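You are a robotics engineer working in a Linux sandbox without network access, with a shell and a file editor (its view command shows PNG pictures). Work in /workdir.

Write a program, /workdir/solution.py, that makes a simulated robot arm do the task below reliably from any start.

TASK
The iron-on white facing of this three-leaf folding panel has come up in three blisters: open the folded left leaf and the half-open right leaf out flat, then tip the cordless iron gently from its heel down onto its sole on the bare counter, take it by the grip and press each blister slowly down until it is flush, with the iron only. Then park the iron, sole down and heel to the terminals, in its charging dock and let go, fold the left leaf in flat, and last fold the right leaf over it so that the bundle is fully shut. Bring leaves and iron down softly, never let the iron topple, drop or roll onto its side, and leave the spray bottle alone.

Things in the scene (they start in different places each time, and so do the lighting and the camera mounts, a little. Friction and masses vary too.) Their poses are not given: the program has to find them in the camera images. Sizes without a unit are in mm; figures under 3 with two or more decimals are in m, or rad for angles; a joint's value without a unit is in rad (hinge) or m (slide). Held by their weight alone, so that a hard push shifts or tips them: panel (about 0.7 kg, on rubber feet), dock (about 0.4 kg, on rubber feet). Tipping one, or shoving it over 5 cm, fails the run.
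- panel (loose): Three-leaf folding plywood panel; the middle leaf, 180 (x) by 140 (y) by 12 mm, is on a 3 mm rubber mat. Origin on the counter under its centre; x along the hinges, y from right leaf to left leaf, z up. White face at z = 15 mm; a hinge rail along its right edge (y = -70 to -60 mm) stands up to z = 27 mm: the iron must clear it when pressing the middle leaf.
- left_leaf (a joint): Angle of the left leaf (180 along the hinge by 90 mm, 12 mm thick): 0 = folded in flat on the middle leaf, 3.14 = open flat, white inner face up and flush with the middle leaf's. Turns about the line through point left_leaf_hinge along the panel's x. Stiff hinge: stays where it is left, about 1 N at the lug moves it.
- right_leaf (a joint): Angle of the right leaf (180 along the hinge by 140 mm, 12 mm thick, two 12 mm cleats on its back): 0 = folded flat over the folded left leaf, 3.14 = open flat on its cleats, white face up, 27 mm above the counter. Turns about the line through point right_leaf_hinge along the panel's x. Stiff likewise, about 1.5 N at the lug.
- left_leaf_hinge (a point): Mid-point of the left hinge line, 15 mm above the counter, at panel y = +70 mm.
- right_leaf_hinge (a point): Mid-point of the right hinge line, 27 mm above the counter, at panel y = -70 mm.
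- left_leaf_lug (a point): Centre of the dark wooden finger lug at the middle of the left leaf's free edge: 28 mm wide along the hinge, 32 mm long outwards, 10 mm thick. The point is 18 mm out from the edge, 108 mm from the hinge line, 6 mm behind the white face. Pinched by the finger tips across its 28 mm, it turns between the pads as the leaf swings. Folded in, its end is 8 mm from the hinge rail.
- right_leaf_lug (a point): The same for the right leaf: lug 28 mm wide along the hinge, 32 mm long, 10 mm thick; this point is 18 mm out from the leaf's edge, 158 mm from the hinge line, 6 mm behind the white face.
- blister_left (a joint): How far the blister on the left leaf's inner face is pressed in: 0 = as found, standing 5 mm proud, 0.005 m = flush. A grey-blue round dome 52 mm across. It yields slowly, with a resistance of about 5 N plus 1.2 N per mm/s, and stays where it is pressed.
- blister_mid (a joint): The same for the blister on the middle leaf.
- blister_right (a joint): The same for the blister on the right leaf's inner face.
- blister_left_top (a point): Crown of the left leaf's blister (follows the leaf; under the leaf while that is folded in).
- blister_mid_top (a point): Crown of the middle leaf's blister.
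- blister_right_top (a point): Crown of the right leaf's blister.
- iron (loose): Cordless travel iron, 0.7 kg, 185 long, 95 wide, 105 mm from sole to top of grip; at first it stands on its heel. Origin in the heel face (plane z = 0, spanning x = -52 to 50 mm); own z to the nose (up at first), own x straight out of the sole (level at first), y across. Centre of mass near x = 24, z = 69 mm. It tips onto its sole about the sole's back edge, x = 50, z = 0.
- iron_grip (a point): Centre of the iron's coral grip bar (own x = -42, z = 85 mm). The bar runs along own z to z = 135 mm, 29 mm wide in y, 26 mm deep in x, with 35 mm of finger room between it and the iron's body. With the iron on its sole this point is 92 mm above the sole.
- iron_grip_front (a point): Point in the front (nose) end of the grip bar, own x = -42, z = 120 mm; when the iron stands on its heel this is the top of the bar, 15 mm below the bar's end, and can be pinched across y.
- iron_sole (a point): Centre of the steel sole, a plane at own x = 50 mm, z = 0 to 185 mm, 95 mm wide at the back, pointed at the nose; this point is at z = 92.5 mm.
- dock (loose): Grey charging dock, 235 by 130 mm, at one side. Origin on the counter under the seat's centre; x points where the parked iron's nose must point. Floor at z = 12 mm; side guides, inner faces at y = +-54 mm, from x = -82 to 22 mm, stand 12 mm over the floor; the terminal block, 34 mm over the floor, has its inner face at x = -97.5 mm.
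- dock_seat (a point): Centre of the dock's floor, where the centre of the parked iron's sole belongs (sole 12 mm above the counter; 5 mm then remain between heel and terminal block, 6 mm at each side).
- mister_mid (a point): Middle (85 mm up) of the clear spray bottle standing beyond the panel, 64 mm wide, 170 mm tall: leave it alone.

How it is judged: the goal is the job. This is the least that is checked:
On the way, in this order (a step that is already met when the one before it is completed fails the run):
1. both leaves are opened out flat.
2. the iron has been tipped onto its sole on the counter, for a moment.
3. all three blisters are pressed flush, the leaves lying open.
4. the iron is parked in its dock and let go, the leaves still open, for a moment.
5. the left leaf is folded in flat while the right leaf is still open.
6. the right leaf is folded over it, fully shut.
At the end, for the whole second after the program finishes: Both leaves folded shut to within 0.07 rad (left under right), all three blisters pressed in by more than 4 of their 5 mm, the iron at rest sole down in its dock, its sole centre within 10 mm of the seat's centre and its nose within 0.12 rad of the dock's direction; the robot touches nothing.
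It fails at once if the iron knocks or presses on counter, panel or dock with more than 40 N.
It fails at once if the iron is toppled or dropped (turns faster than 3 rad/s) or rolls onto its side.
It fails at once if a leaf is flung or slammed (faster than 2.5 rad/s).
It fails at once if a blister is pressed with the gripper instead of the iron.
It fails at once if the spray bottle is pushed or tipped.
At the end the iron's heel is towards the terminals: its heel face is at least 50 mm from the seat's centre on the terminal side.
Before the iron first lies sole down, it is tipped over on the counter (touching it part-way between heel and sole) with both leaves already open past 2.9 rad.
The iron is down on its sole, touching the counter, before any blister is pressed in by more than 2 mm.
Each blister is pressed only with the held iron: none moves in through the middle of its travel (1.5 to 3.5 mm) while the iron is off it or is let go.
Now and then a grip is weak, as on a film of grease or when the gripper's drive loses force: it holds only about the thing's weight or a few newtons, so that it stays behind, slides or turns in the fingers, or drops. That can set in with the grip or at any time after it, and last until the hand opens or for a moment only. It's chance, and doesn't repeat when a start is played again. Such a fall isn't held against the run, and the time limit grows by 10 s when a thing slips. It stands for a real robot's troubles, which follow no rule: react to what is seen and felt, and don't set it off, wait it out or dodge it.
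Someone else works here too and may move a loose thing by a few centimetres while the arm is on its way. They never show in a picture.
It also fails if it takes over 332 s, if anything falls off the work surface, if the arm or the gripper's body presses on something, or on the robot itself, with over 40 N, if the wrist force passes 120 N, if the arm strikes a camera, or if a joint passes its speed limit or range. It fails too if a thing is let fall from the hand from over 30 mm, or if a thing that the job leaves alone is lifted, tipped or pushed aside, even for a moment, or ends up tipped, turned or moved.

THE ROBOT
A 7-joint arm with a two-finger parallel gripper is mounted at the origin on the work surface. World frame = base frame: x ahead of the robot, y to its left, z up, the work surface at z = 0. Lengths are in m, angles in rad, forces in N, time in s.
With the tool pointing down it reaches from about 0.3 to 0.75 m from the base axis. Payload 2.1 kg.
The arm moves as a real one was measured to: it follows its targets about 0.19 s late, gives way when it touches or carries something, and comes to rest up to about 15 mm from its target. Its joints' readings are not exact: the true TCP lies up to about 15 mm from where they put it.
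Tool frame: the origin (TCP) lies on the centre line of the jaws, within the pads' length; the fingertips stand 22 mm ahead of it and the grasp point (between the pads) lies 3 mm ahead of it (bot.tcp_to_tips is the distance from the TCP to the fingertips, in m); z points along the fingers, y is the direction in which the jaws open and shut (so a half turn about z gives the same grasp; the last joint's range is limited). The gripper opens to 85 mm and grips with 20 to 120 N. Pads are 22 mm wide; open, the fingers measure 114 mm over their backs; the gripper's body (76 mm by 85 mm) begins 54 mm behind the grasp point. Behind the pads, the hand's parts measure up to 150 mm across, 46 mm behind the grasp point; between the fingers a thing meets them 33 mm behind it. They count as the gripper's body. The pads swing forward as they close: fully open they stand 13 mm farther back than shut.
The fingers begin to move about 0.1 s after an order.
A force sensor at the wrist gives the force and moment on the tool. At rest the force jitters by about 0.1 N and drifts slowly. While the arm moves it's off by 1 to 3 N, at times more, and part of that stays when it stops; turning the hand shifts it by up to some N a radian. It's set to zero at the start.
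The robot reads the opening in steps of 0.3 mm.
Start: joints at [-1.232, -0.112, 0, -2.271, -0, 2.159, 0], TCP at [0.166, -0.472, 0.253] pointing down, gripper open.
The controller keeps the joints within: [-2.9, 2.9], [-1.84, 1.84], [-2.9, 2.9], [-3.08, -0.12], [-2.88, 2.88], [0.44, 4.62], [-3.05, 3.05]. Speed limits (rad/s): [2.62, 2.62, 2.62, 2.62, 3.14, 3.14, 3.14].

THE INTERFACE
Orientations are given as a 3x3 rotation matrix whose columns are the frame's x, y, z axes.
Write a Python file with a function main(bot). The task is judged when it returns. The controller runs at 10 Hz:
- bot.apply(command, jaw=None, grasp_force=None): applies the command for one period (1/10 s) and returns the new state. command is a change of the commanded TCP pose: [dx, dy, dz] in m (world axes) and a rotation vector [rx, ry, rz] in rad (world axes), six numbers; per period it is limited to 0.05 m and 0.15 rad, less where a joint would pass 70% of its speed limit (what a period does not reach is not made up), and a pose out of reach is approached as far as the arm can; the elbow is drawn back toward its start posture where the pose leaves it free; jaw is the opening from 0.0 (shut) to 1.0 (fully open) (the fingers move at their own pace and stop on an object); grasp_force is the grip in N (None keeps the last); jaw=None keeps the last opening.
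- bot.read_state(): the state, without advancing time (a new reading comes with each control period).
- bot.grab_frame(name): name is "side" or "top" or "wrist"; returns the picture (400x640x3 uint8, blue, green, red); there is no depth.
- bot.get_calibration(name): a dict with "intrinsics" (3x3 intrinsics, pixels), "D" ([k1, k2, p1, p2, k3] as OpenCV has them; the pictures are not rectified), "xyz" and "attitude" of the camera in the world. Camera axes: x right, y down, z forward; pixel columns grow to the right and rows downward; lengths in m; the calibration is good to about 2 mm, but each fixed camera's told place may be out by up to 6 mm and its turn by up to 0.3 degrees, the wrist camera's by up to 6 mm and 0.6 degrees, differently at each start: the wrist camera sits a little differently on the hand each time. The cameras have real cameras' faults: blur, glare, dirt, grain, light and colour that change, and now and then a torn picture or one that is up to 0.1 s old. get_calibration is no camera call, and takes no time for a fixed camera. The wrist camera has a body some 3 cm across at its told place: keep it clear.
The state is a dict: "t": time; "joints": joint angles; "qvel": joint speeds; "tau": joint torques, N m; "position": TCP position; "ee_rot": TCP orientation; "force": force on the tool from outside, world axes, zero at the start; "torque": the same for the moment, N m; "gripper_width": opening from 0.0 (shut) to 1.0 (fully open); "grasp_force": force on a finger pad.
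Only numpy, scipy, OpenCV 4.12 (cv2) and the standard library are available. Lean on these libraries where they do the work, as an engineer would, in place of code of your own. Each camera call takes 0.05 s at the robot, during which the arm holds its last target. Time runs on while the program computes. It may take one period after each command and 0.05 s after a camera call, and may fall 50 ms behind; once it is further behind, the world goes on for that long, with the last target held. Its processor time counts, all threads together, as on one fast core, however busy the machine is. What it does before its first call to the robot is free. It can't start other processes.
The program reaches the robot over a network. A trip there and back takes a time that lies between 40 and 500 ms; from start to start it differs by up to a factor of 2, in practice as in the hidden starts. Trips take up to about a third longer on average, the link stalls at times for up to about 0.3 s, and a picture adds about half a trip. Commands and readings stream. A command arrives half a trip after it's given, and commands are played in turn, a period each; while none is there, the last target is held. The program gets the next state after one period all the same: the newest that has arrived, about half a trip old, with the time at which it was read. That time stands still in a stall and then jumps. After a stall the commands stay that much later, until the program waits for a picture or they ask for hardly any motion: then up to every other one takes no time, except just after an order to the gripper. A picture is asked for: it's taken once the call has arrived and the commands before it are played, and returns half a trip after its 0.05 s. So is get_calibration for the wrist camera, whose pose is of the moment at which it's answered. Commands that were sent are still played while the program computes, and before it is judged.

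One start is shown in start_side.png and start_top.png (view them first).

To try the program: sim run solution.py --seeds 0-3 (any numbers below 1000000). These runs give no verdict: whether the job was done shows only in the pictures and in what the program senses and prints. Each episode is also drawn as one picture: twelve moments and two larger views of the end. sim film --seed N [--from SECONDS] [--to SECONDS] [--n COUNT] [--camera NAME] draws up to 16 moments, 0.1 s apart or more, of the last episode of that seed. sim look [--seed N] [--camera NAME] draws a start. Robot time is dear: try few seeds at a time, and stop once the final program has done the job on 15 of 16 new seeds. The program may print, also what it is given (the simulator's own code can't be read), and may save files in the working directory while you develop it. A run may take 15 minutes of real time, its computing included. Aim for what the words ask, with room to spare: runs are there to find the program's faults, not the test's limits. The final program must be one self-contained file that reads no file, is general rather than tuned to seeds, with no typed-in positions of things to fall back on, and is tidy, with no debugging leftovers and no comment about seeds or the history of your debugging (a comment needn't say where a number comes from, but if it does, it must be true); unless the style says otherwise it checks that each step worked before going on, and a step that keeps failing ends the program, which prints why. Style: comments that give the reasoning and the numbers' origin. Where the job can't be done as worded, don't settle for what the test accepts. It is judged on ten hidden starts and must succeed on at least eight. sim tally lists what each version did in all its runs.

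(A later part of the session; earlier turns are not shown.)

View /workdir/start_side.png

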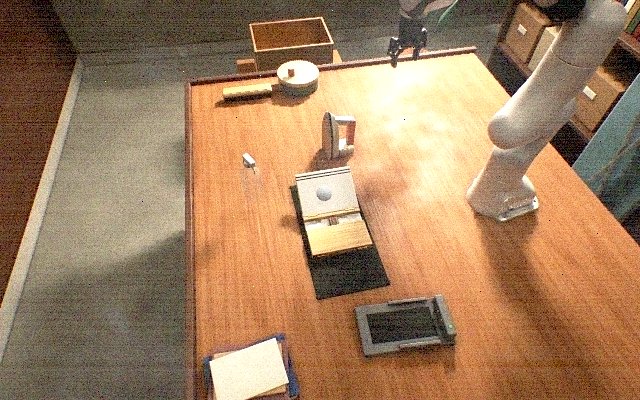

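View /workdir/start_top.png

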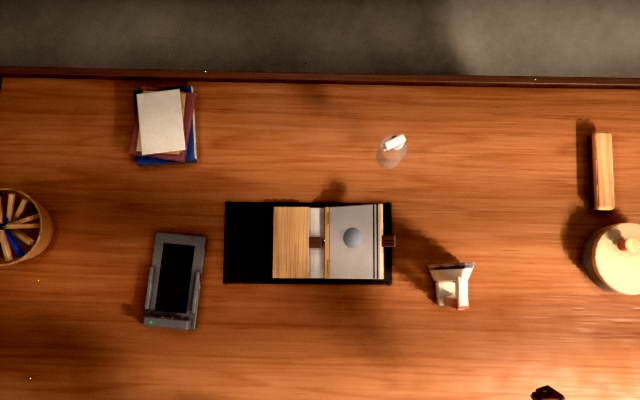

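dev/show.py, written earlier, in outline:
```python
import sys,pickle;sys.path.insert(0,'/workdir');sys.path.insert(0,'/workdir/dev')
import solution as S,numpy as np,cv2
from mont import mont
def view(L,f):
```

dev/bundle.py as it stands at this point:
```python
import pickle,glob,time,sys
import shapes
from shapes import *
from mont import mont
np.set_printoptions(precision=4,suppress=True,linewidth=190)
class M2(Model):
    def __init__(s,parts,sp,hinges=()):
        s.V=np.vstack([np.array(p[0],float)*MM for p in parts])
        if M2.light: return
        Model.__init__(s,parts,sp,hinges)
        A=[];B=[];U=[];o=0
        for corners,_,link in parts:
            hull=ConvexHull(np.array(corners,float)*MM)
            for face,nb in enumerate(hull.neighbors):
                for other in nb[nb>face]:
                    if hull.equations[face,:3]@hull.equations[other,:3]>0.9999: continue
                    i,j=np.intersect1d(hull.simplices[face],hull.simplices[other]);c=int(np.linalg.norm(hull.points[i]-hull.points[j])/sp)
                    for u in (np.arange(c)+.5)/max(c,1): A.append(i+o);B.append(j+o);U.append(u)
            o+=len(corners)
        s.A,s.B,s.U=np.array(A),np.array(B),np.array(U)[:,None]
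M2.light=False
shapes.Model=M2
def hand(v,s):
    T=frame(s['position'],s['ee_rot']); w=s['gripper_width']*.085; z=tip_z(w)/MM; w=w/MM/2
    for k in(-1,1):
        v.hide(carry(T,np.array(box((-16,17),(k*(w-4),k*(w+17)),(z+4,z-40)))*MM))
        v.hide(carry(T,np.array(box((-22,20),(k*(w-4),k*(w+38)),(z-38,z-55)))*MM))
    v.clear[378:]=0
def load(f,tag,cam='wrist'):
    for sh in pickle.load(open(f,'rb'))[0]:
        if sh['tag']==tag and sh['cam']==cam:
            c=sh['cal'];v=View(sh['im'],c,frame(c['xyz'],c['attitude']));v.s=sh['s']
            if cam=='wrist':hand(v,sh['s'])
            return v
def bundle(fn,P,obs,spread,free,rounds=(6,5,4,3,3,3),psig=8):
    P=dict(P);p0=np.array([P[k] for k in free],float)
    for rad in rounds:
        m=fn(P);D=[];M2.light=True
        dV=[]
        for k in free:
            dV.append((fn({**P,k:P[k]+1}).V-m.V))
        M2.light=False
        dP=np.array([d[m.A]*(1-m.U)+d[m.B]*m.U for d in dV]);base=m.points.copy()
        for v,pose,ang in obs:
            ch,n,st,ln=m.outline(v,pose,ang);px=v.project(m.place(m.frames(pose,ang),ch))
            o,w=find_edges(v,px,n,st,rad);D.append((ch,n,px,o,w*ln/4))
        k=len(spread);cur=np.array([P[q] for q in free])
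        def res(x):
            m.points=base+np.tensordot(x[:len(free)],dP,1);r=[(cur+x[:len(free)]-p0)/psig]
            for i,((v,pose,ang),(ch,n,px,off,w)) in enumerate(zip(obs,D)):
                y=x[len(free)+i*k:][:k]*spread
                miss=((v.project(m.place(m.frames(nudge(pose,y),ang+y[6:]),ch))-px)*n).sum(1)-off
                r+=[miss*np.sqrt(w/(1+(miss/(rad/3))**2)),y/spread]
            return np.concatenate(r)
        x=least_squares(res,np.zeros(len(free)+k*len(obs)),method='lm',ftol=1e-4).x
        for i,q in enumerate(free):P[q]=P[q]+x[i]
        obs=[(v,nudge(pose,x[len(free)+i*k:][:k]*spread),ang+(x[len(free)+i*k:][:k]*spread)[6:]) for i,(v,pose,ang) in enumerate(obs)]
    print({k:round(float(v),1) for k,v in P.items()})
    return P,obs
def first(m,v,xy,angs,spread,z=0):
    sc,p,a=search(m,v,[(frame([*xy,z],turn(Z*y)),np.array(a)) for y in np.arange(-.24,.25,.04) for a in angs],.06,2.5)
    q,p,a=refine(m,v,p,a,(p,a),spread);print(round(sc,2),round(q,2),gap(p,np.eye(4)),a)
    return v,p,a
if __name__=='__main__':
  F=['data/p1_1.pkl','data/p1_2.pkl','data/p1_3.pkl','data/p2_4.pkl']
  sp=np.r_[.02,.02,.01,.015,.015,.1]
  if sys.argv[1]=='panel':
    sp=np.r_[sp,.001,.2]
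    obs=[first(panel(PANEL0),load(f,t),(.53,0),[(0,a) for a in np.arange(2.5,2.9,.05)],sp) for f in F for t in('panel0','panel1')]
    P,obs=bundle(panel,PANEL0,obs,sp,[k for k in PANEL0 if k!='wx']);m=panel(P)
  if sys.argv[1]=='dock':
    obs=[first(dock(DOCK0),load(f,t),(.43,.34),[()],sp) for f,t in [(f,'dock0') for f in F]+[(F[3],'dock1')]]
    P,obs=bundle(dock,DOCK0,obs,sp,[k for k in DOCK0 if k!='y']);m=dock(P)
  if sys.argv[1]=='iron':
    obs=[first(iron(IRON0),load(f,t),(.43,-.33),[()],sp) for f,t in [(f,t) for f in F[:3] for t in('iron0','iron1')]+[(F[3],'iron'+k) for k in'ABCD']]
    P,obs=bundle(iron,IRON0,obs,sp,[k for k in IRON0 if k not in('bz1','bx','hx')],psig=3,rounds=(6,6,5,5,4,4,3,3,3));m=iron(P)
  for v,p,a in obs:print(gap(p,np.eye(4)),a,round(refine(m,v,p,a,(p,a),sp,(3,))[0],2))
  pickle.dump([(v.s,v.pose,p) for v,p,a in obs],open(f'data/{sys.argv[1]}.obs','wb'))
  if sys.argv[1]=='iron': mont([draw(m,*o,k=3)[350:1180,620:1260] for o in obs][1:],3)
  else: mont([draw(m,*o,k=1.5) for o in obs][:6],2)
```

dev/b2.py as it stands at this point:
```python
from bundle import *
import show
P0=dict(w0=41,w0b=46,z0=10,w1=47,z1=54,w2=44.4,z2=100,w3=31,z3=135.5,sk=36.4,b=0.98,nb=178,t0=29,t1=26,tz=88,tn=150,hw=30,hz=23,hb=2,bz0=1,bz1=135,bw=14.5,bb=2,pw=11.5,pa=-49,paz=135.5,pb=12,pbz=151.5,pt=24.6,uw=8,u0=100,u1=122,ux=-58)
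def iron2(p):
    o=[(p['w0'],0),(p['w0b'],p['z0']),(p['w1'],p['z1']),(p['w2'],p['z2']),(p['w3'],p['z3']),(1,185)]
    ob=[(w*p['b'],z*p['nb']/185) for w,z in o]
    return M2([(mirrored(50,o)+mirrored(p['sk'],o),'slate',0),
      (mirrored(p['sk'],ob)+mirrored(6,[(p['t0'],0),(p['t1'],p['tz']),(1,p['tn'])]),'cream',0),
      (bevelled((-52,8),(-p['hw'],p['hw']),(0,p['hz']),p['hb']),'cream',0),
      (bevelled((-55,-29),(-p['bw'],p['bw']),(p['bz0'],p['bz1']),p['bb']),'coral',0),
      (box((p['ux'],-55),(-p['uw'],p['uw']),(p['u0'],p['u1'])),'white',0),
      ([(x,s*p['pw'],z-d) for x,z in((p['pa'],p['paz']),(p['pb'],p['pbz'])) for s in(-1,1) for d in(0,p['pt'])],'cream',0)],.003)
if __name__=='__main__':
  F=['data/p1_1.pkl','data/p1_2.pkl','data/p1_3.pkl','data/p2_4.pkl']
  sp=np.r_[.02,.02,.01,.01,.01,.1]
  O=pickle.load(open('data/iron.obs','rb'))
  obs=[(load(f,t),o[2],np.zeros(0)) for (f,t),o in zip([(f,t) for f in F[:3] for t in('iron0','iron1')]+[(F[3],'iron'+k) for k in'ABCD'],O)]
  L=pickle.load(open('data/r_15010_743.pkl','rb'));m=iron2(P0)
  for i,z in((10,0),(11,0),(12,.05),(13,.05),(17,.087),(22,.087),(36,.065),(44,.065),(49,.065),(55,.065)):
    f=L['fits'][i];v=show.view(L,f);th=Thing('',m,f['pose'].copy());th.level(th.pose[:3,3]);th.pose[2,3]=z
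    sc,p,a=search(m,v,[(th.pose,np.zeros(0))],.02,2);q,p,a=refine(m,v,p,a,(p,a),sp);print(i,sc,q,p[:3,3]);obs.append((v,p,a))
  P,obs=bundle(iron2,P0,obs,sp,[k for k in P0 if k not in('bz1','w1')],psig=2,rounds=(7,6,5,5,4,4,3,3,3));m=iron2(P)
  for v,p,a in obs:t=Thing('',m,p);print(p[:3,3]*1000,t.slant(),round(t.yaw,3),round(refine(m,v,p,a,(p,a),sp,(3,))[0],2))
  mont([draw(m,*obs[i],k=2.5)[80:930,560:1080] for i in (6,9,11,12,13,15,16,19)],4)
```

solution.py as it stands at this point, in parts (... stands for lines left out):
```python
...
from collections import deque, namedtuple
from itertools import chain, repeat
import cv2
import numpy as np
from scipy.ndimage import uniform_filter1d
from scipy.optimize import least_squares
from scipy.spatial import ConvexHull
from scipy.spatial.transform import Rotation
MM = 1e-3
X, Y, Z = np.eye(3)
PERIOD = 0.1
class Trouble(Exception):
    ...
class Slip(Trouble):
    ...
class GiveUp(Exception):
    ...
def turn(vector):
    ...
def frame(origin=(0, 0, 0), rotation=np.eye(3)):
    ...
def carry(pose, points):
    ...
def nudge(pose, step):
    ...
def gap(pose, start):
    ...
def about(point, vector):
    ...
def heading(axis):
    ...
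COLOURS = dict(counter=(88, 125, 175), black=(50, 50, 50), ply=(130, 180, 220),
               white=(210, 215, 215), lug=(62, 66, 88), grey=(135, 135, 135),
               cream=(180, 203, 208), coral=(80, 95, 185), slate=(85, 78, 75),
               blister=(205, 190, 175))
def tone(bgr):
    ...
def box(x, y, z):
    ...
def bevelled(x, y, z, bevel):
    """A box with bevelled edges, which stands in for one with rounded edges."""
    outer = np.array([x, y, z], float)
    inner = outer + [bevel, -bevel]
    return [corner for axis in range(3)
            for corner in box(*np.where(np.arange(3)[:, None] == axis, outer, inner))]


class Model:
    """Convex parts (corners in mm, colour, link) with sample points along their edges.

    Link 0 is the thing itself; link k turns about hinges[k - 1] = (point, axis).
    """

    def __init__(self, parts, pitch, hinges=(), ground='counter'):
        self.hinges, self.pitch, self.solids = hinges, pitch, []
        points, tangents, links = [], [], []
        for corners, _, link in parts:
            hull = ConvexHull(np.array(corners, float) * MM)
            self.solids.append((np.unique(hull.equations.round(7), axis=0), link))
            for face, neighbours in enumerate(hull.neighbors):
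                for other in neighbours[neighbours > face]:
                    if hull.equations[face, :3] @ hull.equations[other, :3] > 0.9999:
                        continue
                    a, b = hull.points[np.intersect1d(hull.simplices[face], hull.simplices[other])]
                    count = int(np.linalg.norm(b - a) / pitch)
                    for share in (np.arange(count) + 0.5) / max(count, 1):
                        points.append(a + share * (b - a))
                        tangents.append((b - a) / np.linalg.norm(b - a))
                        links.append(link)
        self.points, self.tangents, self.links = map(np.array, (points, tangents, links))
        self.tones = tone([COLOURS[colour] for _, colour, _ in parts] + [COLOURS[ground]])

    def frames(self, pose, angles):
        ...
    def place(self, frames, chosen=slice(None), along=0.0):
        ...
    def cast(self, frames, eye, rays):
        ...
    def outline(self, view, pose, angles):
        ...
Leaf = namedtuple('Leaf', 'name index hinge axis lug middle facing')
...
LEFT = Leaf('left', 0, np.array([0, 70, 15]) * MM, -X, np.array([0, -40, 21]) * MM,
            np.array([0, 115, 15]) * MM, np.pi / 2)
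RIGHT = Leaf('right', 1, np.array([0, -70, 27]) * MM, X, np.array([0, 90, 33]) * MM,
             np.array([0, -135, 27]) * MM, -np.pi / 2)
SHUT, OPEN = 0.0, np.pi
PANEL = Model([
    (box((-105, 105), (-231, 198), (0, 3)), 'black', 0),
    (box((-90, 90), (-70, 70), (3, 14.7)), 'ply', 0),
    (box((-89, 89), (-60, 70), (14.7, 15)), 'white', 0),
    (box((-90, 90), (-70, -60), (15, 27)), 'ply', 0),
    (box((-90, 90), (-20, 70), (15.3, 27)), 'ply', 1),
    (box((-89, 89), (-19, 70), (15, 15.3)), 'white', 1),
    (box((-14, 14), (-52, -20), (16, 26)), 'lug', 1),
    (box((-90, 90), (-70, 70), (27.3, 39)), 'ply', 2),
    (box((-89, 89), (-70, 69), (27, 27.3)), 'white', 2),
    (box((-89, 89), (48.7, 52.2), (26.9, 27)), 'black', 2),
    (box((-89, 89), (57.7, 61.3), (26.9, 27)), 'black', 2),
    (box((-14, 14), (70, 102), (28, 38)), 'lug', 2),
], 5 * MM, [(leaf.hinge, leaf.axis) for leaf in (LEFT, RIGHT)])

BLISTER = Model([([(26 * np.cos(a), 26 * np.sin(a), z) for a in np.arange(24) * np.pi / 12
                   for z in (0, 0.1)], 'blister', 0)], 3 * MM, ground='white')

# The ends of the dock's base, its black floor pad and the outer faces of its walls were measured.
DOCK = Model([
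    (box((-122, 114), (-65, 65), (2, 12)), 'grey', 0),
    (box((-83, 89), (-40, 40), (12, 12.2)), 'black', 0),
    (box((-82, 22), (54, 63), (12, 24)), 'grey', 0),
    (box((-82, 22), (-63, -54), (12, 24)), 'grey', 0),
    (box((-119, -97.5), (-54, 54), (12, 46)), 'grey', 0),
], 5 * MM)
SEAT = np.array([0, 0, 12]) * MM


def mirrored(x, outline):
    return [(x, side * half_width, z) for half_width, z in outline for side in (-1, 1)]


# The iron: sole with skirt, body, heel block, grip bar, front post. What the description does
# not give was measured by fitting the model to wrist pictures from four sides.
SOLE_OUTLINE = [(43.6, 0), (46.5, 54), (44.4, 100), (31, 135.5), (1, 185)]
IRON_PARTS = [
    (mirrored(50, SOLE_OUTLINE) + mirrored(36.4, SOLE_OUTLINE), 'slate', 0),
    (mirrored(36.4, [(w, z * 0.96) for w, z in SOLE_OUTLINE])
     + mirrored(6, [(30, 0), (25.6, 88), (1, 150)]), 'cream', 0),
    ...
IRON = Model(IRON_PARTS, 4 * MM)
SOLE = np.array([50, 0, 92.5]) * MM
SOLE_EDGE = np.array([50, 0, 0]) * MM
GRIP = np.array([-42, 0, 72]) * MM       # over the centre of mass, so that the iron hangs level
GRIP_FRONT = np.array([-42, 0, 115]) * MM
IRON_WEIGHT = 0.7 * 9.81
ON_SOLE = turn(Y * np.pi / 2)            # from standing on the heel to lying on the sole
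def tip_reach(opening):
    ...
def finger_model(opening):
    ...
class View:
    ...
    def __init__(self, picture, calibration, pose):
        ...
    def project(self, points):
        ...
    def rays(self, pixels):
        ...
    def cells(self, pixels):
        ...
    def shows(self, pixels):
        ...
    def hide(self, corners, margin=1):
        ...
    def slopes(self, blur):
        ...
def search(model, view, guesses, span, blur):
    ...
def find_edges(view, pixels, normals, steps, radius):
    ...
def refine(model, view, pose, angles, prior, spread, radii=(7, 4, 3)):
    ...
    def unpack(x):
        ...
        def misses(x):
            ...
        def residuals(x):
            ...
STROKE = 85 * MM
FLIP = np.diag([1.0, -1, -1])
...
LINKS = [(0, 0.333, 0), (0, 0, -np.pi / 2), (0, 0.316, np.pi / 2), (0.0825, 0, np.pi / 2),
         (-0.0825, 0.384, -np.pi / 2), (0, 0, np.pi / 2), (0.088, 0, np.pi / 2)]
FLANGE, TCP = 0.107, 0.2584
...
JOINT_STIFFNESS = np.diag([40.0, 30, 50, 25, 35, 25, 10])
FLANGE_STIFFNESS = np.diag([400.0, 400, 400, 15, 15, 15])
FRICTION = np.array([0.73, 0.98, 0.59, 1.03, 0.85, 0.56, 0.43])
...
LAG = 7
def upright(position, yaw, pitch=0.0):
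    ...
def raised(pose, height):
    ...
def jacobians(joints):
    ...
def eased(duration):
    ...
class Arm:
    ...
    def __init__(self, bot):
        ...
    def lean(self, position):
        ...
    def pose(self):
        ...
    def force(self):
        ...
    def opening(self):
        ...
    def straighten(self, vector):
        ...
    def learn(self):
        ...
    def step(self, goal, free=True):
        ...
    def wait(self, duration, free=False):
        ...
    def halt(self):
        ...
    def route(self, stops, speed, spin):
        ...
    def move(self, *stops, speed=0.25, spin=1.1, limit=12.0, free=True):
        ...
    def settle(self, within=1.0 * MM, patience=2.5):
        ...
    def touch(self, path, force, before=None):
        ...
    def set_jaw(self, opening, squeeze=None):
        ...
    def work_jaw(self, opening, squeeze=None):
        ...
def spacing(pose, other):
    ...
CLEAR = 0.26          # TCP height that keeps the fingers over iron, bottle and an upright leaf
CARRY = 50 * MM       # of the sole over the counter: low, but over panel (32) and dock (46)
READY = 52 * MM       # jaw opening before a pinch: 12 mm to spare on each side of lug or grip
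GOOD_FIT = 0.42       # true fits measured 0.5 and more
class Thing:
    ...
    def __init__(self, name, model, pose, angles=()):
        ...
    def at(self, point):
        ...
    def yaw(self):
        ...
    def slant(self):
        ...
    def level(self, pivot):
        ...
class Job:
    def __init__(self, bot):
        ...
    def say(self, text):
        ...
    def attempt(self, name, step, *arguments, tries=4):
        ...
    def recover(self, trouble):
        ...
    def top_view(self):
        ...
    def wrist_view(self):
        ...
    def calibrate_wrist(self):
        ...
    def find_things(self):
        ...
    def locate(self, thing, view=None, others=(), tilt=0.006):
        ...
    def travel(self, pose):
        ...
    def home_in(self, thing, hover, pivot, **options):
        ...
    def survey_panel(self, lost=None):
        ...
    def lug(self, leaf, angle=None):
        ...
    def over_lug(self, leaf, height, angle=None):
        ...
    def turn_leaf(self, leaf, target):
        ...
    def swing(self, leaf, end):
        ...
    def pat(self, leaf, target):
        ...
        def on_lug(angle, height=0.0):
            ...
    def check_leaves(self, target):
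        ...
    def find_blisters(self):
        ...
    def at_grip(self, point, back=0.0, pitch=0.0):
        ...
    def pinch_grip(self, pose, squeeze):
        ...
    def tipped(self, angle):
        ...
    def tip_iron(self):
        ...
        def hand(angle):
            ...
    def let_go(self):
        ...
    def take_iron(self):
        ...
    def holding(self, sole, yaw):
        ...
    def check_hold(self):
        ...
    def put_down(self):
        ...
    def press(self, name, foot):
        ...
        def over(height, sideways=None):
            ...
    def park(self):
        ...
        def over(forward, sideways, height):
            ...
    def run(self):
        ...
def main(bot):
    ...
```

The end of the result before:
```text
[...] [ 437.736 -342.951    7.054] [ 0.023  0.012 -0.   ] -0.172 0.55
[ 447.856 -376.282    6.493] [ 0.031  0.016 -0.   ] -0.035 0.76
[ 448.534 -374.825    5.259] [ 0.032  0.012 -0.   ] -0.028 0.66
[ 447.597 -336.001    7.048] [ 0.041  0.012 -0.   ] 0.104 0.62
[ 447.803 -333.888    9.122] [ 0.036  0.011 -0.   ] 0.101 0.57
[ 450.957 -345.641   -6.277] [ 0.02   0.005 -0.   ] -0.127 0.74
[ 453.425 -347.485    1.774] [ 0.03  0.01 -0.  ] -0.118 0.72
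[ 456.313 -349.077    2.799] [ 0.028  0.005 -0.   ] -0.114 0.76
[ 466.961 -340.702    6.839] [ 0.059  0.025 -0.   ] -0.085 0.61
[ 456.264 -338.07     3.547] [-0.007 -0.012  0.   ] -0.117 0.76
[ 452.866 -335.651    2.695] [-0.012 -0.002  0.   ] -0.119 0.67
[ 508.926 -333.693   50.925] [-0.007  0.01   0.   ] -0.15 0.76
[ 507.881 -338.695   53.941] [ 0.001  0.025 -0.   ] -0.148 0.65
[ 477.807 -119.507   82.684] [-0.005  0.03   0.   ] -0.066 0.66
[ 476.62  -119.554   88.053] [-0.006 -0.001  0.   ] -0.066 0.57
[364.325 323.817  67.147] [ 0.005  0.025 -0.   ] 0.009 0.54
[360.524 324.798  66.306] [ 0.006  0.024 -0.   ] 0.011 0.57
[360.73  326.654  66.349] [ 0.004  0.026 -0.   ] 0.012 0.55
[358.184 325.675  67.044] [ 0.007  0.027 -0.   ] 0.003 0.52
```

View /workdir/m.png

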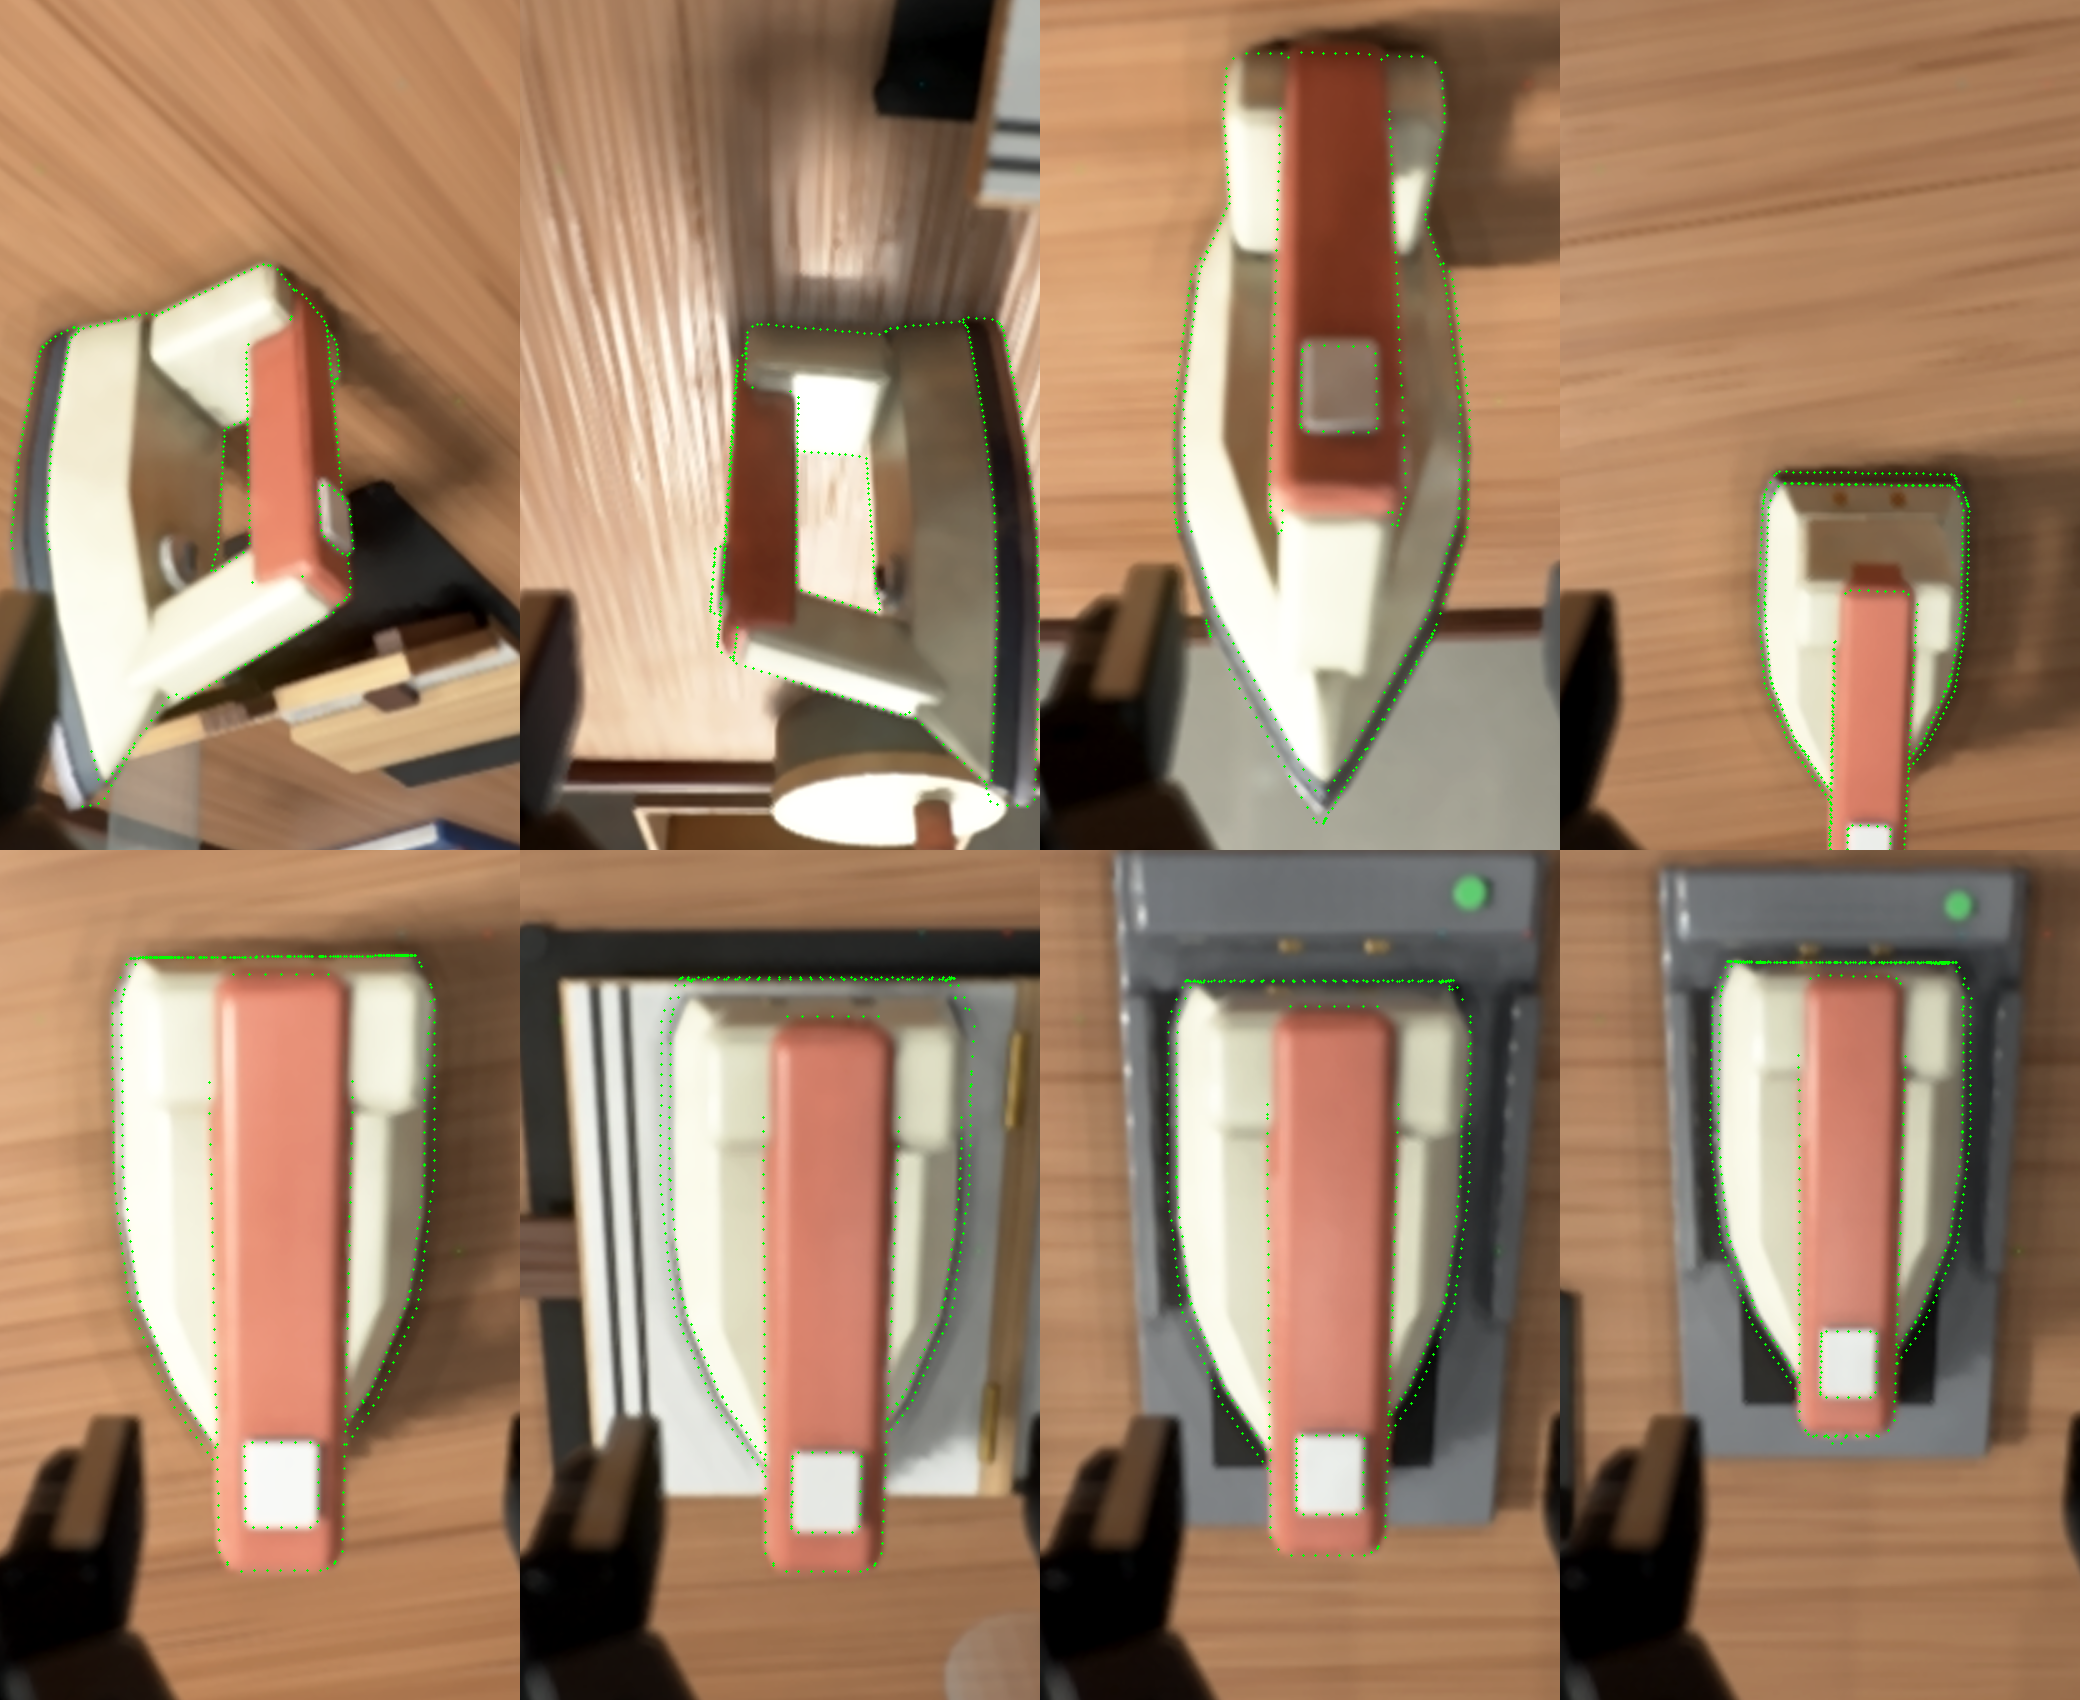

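```bash
cd /workdir; python3 - <<'E'
s=open('dev/bundle.py').read()
s=s.replace("def bundle(fn,P,obs,spread,free,rounds=(6,5,4,3,3,3),psig=8):","def bundle(fn,P,obs,spread,free,rounds=(6,5,4,3,3,3),psig=8,lev=99):")
s=s.replace("r+=[miss*np.sqrt(w/(1+(miss/(rad/3))**2)),y/spread]","r+=[miss*np.sqrt(w/(1+(miss/(rad/3))**2)),y/spread]\n                if i>=lev:r.append(Thing('',m,nudge(pose,y)).slant()/.001)")
open('dev/bundle.py','w').write(s)
s=open('dev/b2.py').read()
s=s.replace("    return M2([","    m=M2([").replace("'cream',0)],.003)\n","""'cream',0)],.003)
    if not M2.light:
        k=(m.points[:,2]>.005)|((m.points[:,0]<-.051)&(abs(m.points[:,1])<.012))
        for a in('points','tangents','links','A','B','U'):setattr(m,a,getattr(m,a)[k])
    return m
""").replace("psig=2,","psig=2,lev=10,").replace("not in('bz1','w1')","not in('bz1','w1','hz')").replace("hz=23,hb=2,bz0=1","hz=25,hb=3,bz0=1").replace("u1=122","u1=119").replace("bb=2","bb=3")
s=s.replace("print({","print({")
open('dev/b2.py','w').write(s)
E
sed -i 's/round(float(v),1) for k,v in P.items/round(float(v),2) for k,v in P.items/' dev/bundle.py; python3 dev/b2.py
```

```text
10 0.73656815 0.7309079395605759 [ 0.463 -0.338 -0.   ]
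11 0.6160217 0.6284170813038741 [ 0.462 -0.336  0.001]
12 0.78253335 0.7825519389594172 [ 0.519 -0.335  0.039]
13 0.72716403 0.6912180428150257 [ 0.513 -0.339  0.048]
17 0.44935182 0.5369810156868475 [ 0.483 -0.12   0.075]
22 0.4801864 0.5602734071452096 [ 0.484 -0.12   0.076]
36 0.49032807 0.6543151178550413 [0.369 0.324 0.06 ]
44 0.48580134 0.6537367888480464 [0.364 0.325 0.061]
49 0.51665914 0.6653375295929533 [0.363 0.327 0.062]
55 0.45686454 0.635849289858699 [0.36  0.326 0.062]
{'w0': 40.21, 'w0b': 44.65, 'z0': 9.8, 'w1': 47.0, 'z1': 60.8, 'w2': 44.39, 'z2': 100.9, 'w3': 32.23, 'z3': 134.82, 'sk': 36.38, 'b': 0.94, 'nb': 179.89, 't0': 29.91, 't1': 22.46, 'tz': 87.11, 'tn': 150.04, 'hw': 29.06, 'hz': 25.0, 'hb': 2.87, 'bz0': -4.1, 'bz1': 135.0, 'bw': 14.39, 'bb': 4.14, 'pw': 11.48, 'pa': -47.91, 'paz': 136.17, 'pb': 12.29, 'pbz': 152.43, 'pt': 23.99, 'uw': 8.02, 'u0': 98.04, 'u1': 117.76, 'ux': -58.36}
[ 437.077 -344.531    5.049] [ 0.024  0.001 -0.   ] -0.172 0.62
[ 438.531 -343.198    4.928] [ 0.025  0.006 -0.   ] -0.174 0.58
[ 449.618 -376.521    4.895] [ 0.032  0.021 -0.   ] -0.035 0.78
[ 449.894 -374.904    4.933] [ 0.032  0.021 -0.   ] -0.027 0.68
[ 448.731 -335.871    6.013] [ 0.039  0.016 -0.   ] 0.105 0.63
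[ 448.801 -333.827    8.526] [ 0.036  0.018 -0.   ] 0.101 0.57
[ 451.698 -344.834   -6.568] [ 0.018  0.003 -0.   ] -0.143 0.76
[ 455.519 -347.846    0.55 ] [ 0.033  0.005 -0.   ] -0.119 0.72
[ 456.839 -349.212    1.477] [ 0.029  0.    -0.   ] -0.114 0.77
[ 466.897 -340.748    6.908] [ 0.059  0.024 -0.   ] -0.086 0.67
[ 458.462 -338.781    2.038] [-0.001 -0.     0.   ] -0.117 0.77
[ 456.629 -336.912    2.12 ] [-0.001 -0.     0.   ] -0.122 0.67
[ 510.044 -333.414   49.016] [-0.  0.  0.] -0.154 0.79
[ 510.487 -339.117   52.984] [-0.001 -0.     0.   ] -0.147 0.74
[ 481.37  -119.861   80.382] [-0.001  0.     0.   ] -0.064 0.65
[ 483.466 -119.867   79.815] [-0.002  0.     0.   ] -0.064 0.65
[366.431 323.922  67.115] [ 0.001  0.    -0.   ] 0.01 0.69
[361.827 324.884  67.349] [ 0.001  0.    -0.   ] 0.012 0.68
[362.216 326.848  67.095] [ 0.001  0.    -0.   ] 0.012 0.65
[359.44  325.63   67.256] [ 0.001  0.    -0.   ] 0.007 0.66
```

```bash
cd /workdir; python3 - <<'E'
s=open('solution.py').read()
def rep(a,b,n=1):
    global s
    assert s.count(a)>=1,a
    s=s.replace(a,b)
def between(a,b,new):
    global s
    i=s.index(a);j=s.index(b,i);s=s[:i]+new+s[j:]
rep('''    Link 0 is the thing itself; link k turns about hinges[k - 1] = (point, axis).
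''','''    Link 0 is the thing itself; link k turns about hinges[k - 1] = (point, axis). `ground` is the
    colour around the thing. `trust` picks the samples to use from their x, y, z in mm.
''')
rep("ground='counter'):","ground='counter', trust=None):")
rep("        self.points, self.tangents, self.links = map(np.array, (points, tangents, links))\n",
"""        keep = trust(*np.transpose(points) / MM) if trust else slice(None)
        self.points, self.tangents, self.links = (np.array(rows)[keep] for rows in (points, tangents, links))
""")
between("# The iron: sole with skirt","SOLE = np","""# The iron: sole with skirt, body, heel block, grip bar, its button, front post. What the
# description does not give was measured by fitting the model to wrist pictures from five sides.
SOLE_OUTLINE = [(40, 0), (44.7, 10), (47, 61), (44.4, 101), (32.2, 135), (1, 185)]
IRON_PARTS = [
    (mirrored(50, SOLE_OUTLINE) + mirrored(36.4, SOLE_OUTLINE), 'slate', 0),
    (mirrored(36.4, np.array(SOLE_OUTLINE) * [0.94, 0.97])
     + mirrored(6, [(30, 0), (22.5, 87), (1, 150)]), 'cream', 0),
    (bevelled((-52, 8), (-29, 29), (0, 25), 3), 'cream', 0),
    (bevelled((-55, -29), (-14.4, 14.4), (-4, 135), 4), 'coral', 0),
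    (box((-58.4, -55), (-8, 8), (98, 117.8)), 'white', 0),
    (mirrored(-48, [(11.5, 112), (11.5, 136)]) + mirrored(12, [(11.5, 128), (11.5, 152)]), 'cream', 0),
]
# The glossy heel face takes on the counter's colour, so its edges mislead, except the bar's end.
IRON = Model(IRON_PARTS, 3 * MM, trust=lambda x, y, z: (z > 5) | ((x < -51) & (abs(y) < 12)))
# From the holding hand the bar is seen against the iron's body, whatever lies below the iron.
BAR = Model(IRON_PARTS, 1.5 * MM, trust=lambda x, y, z: (x < -28) & (abs(y) < 14.5))
""")
between("# The ends of the dock's base","SEAT = ","""# The ends of the dock's base, its black floor pad and the outer faces of its walls were measured.
DOCK = Model([
    (box((-121.5, 113.5), (-64.5, 64.5), (2, 12)), 'grey', 0),
    (box((-82.3, 88.2), (-40, 40), (12, 12.2)), 'black', 0),
    (box((-82, 22), (54, 63), (12, 24)), 'grey', 0),
    (box((-82, 22), (-63, -54), (12, 24)), 'grey', 0),
    (box((-118, -97.5), (-54, 54), (12, 46)), 'grey', 0),
], 5 * MM)
""")
open('solution.py','w').write(s)
E
cat > dev/t5.py <<'E'
from show import *
from solution import *
L=pickle.load(open('data/r_15010_743.pkl','rb'));F=L['fits']
for grp in([14,15],[23,24,26,28,30],[37,38],[45,46],[50,51]):
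  ref=None
  for i in grp:
    f=F[i];v=view(L,f);e=f['start'][0] if ref is None else f['hand']@ref
    e=search(BAR,v,[(e,())],.008,2)[1] if ref is None else e
    q,p,_=refine(BAR,v,e,(),(e,np.zeros(0)),np.r_[[5e-3]*3,[.03]*3],(10,6,4,3))
    if ref is None:ref=np.linalg.inv(f['hand'])@p
    print(i,round(q,2),(carry(p,GRIP)-carry(e,GRIP))*1000,gap(p,e)[3:])
# rectified panel faces
v=view(L,F[57]);f=F[57]
def rect(v,pose,z):
    g=np.stack(np.meshgrid(np.arange(-120,120,.25),np.arange(-240,210,.25),indexing='ij'),-1)
    px=v.project(carry(pose,np.dstack([g,np.full(g.shape[:2],z)])*MM));return cv2.remap(v.picture,np.float32(px),None,cv2.INTER_CUBIC)
a=rect(v,f['pose'],15).astype(float)[400:560].mean((0,2));y=np.arange(-240,210,.25)
d=a<(np.median(a[(y>0)&(y<30)])*.62);print(y[1:][np.diff(d.astype(int))!=0])
f=F[62];r=rect(view(L,f),f['pose'],51);cv2.imwrite('m.png',r[:,560:1400])
E
python3 dev/t5.py
```

View /workdir/m.png

```text
14 0.85 [-0.944 -0.648  5.755] [ 0.098 -0.002 -0.016]
15 0.9 [ 0.034 -0.005 -2.708] [ 0.047  0.038 -0.004]
23 0.56 [-0.768  0.386 -1.117] [ 0.049 -0.025  0.001]
24 0.54 [ 2.846  0.618 -3.926] [-0.017 -0.075 -0.014]
26 0.57 [ 8.434  0.957 -8.806] [-0.002  0.014 -0.002]
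28 0.58 [ 1.953  0.823 -3.206] [-0.03  -0.113 -0.015]
30 0.52 [ 4.878  1.067 -5.2  ] [-0.006  0.003  0.001]
37 0.85 [-0.225  1.07  -7.854] [0.072 0.059 0.009]
38 0.8 [-0.128  0.324 -0.022] [ 0.013 -0.002  0.003]
45 0.82 [-0.288  1.265 -7.959] [0.072 0.06  0.006]
46 0.79 [-0.099  0.61  -0.023] [ 0.024 -0.004  0.008]
50 0.81 [ 0.237  1.134 -7.561] [0.071 0.061 0.005]
51 0.74 [-0.011  0.13  -0.274] [ 0.012 -0.004 -0.001]
[-215.25 -206.25 -203.5  -196.75 -194.5   -62.    -46.75   41.25   44.     50.25   53.    138.75  142.25  147.75  151.25  158.  ]
```

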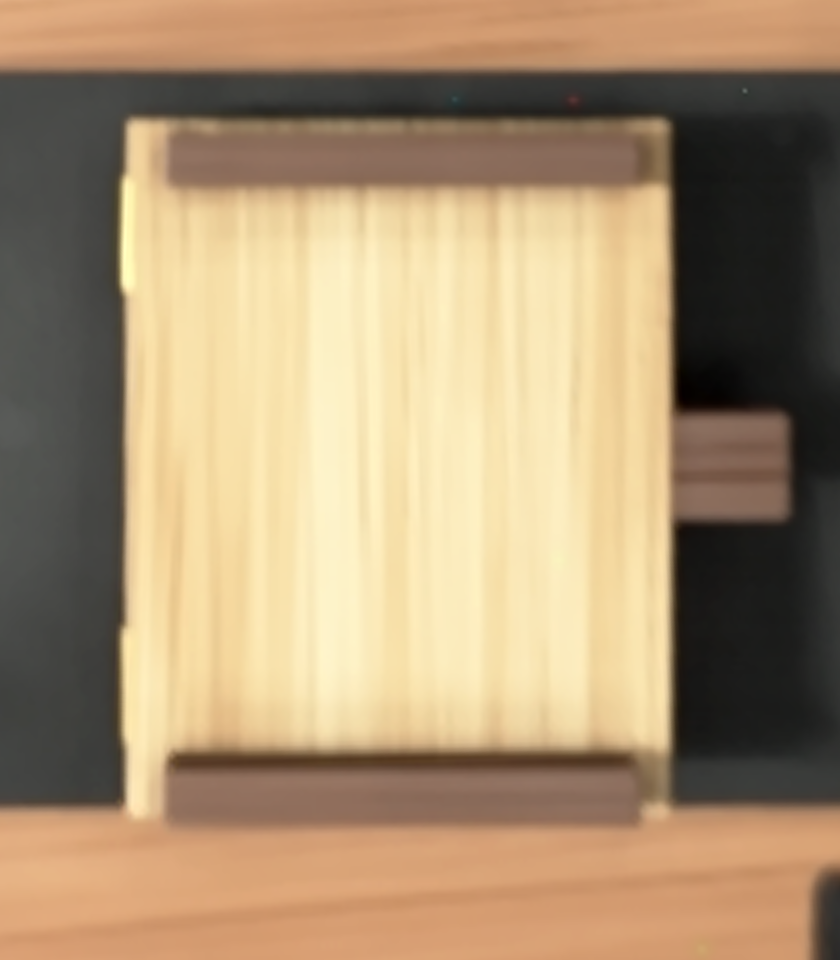

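```bash
cd /workdir; cat > dev/t6.py <<'E'
from show import *
from solution import *
L=pickle.load(open('data/r_15010_743.pkl','rb'));F=L['fits']
def bar(v):
    red=cv2.GaussianBlur(v.tones[20:245,270:450,2],None,1.5)
    lo,hi=np.percentile(red[110:],[15,85])
    m=np.uint8(red>lo+0.6*(hi-lo))
    return m
ims=[];
for grp in([14,15,23],[23,24,26,28,30],[37,38,45,46]):
  ref=None
  for i in grp:
    v=view(L,F[i]);m=bar(v);ims.append(np.vstack([v.picture[20:245,270:450],np.dstack([m*255]*3)]))
    if ref is None:ref=m
    print(i,(m^ref).sum()/ref.sum())
mont(ims,6)
E
python3 dev/t6.py
```

View /workdir/m.png

```text
14 0.0
15 0.08610456134645093
23 0.3492153833645012
23 0.0
24 0.017142857142857144
26 0.028148148148148148
28 0.028253968253968254
30 0.03142857142857143
37 0.0
38 0.017156202281505436
45 0.005838498158627504
46 0.015898679601185663
```

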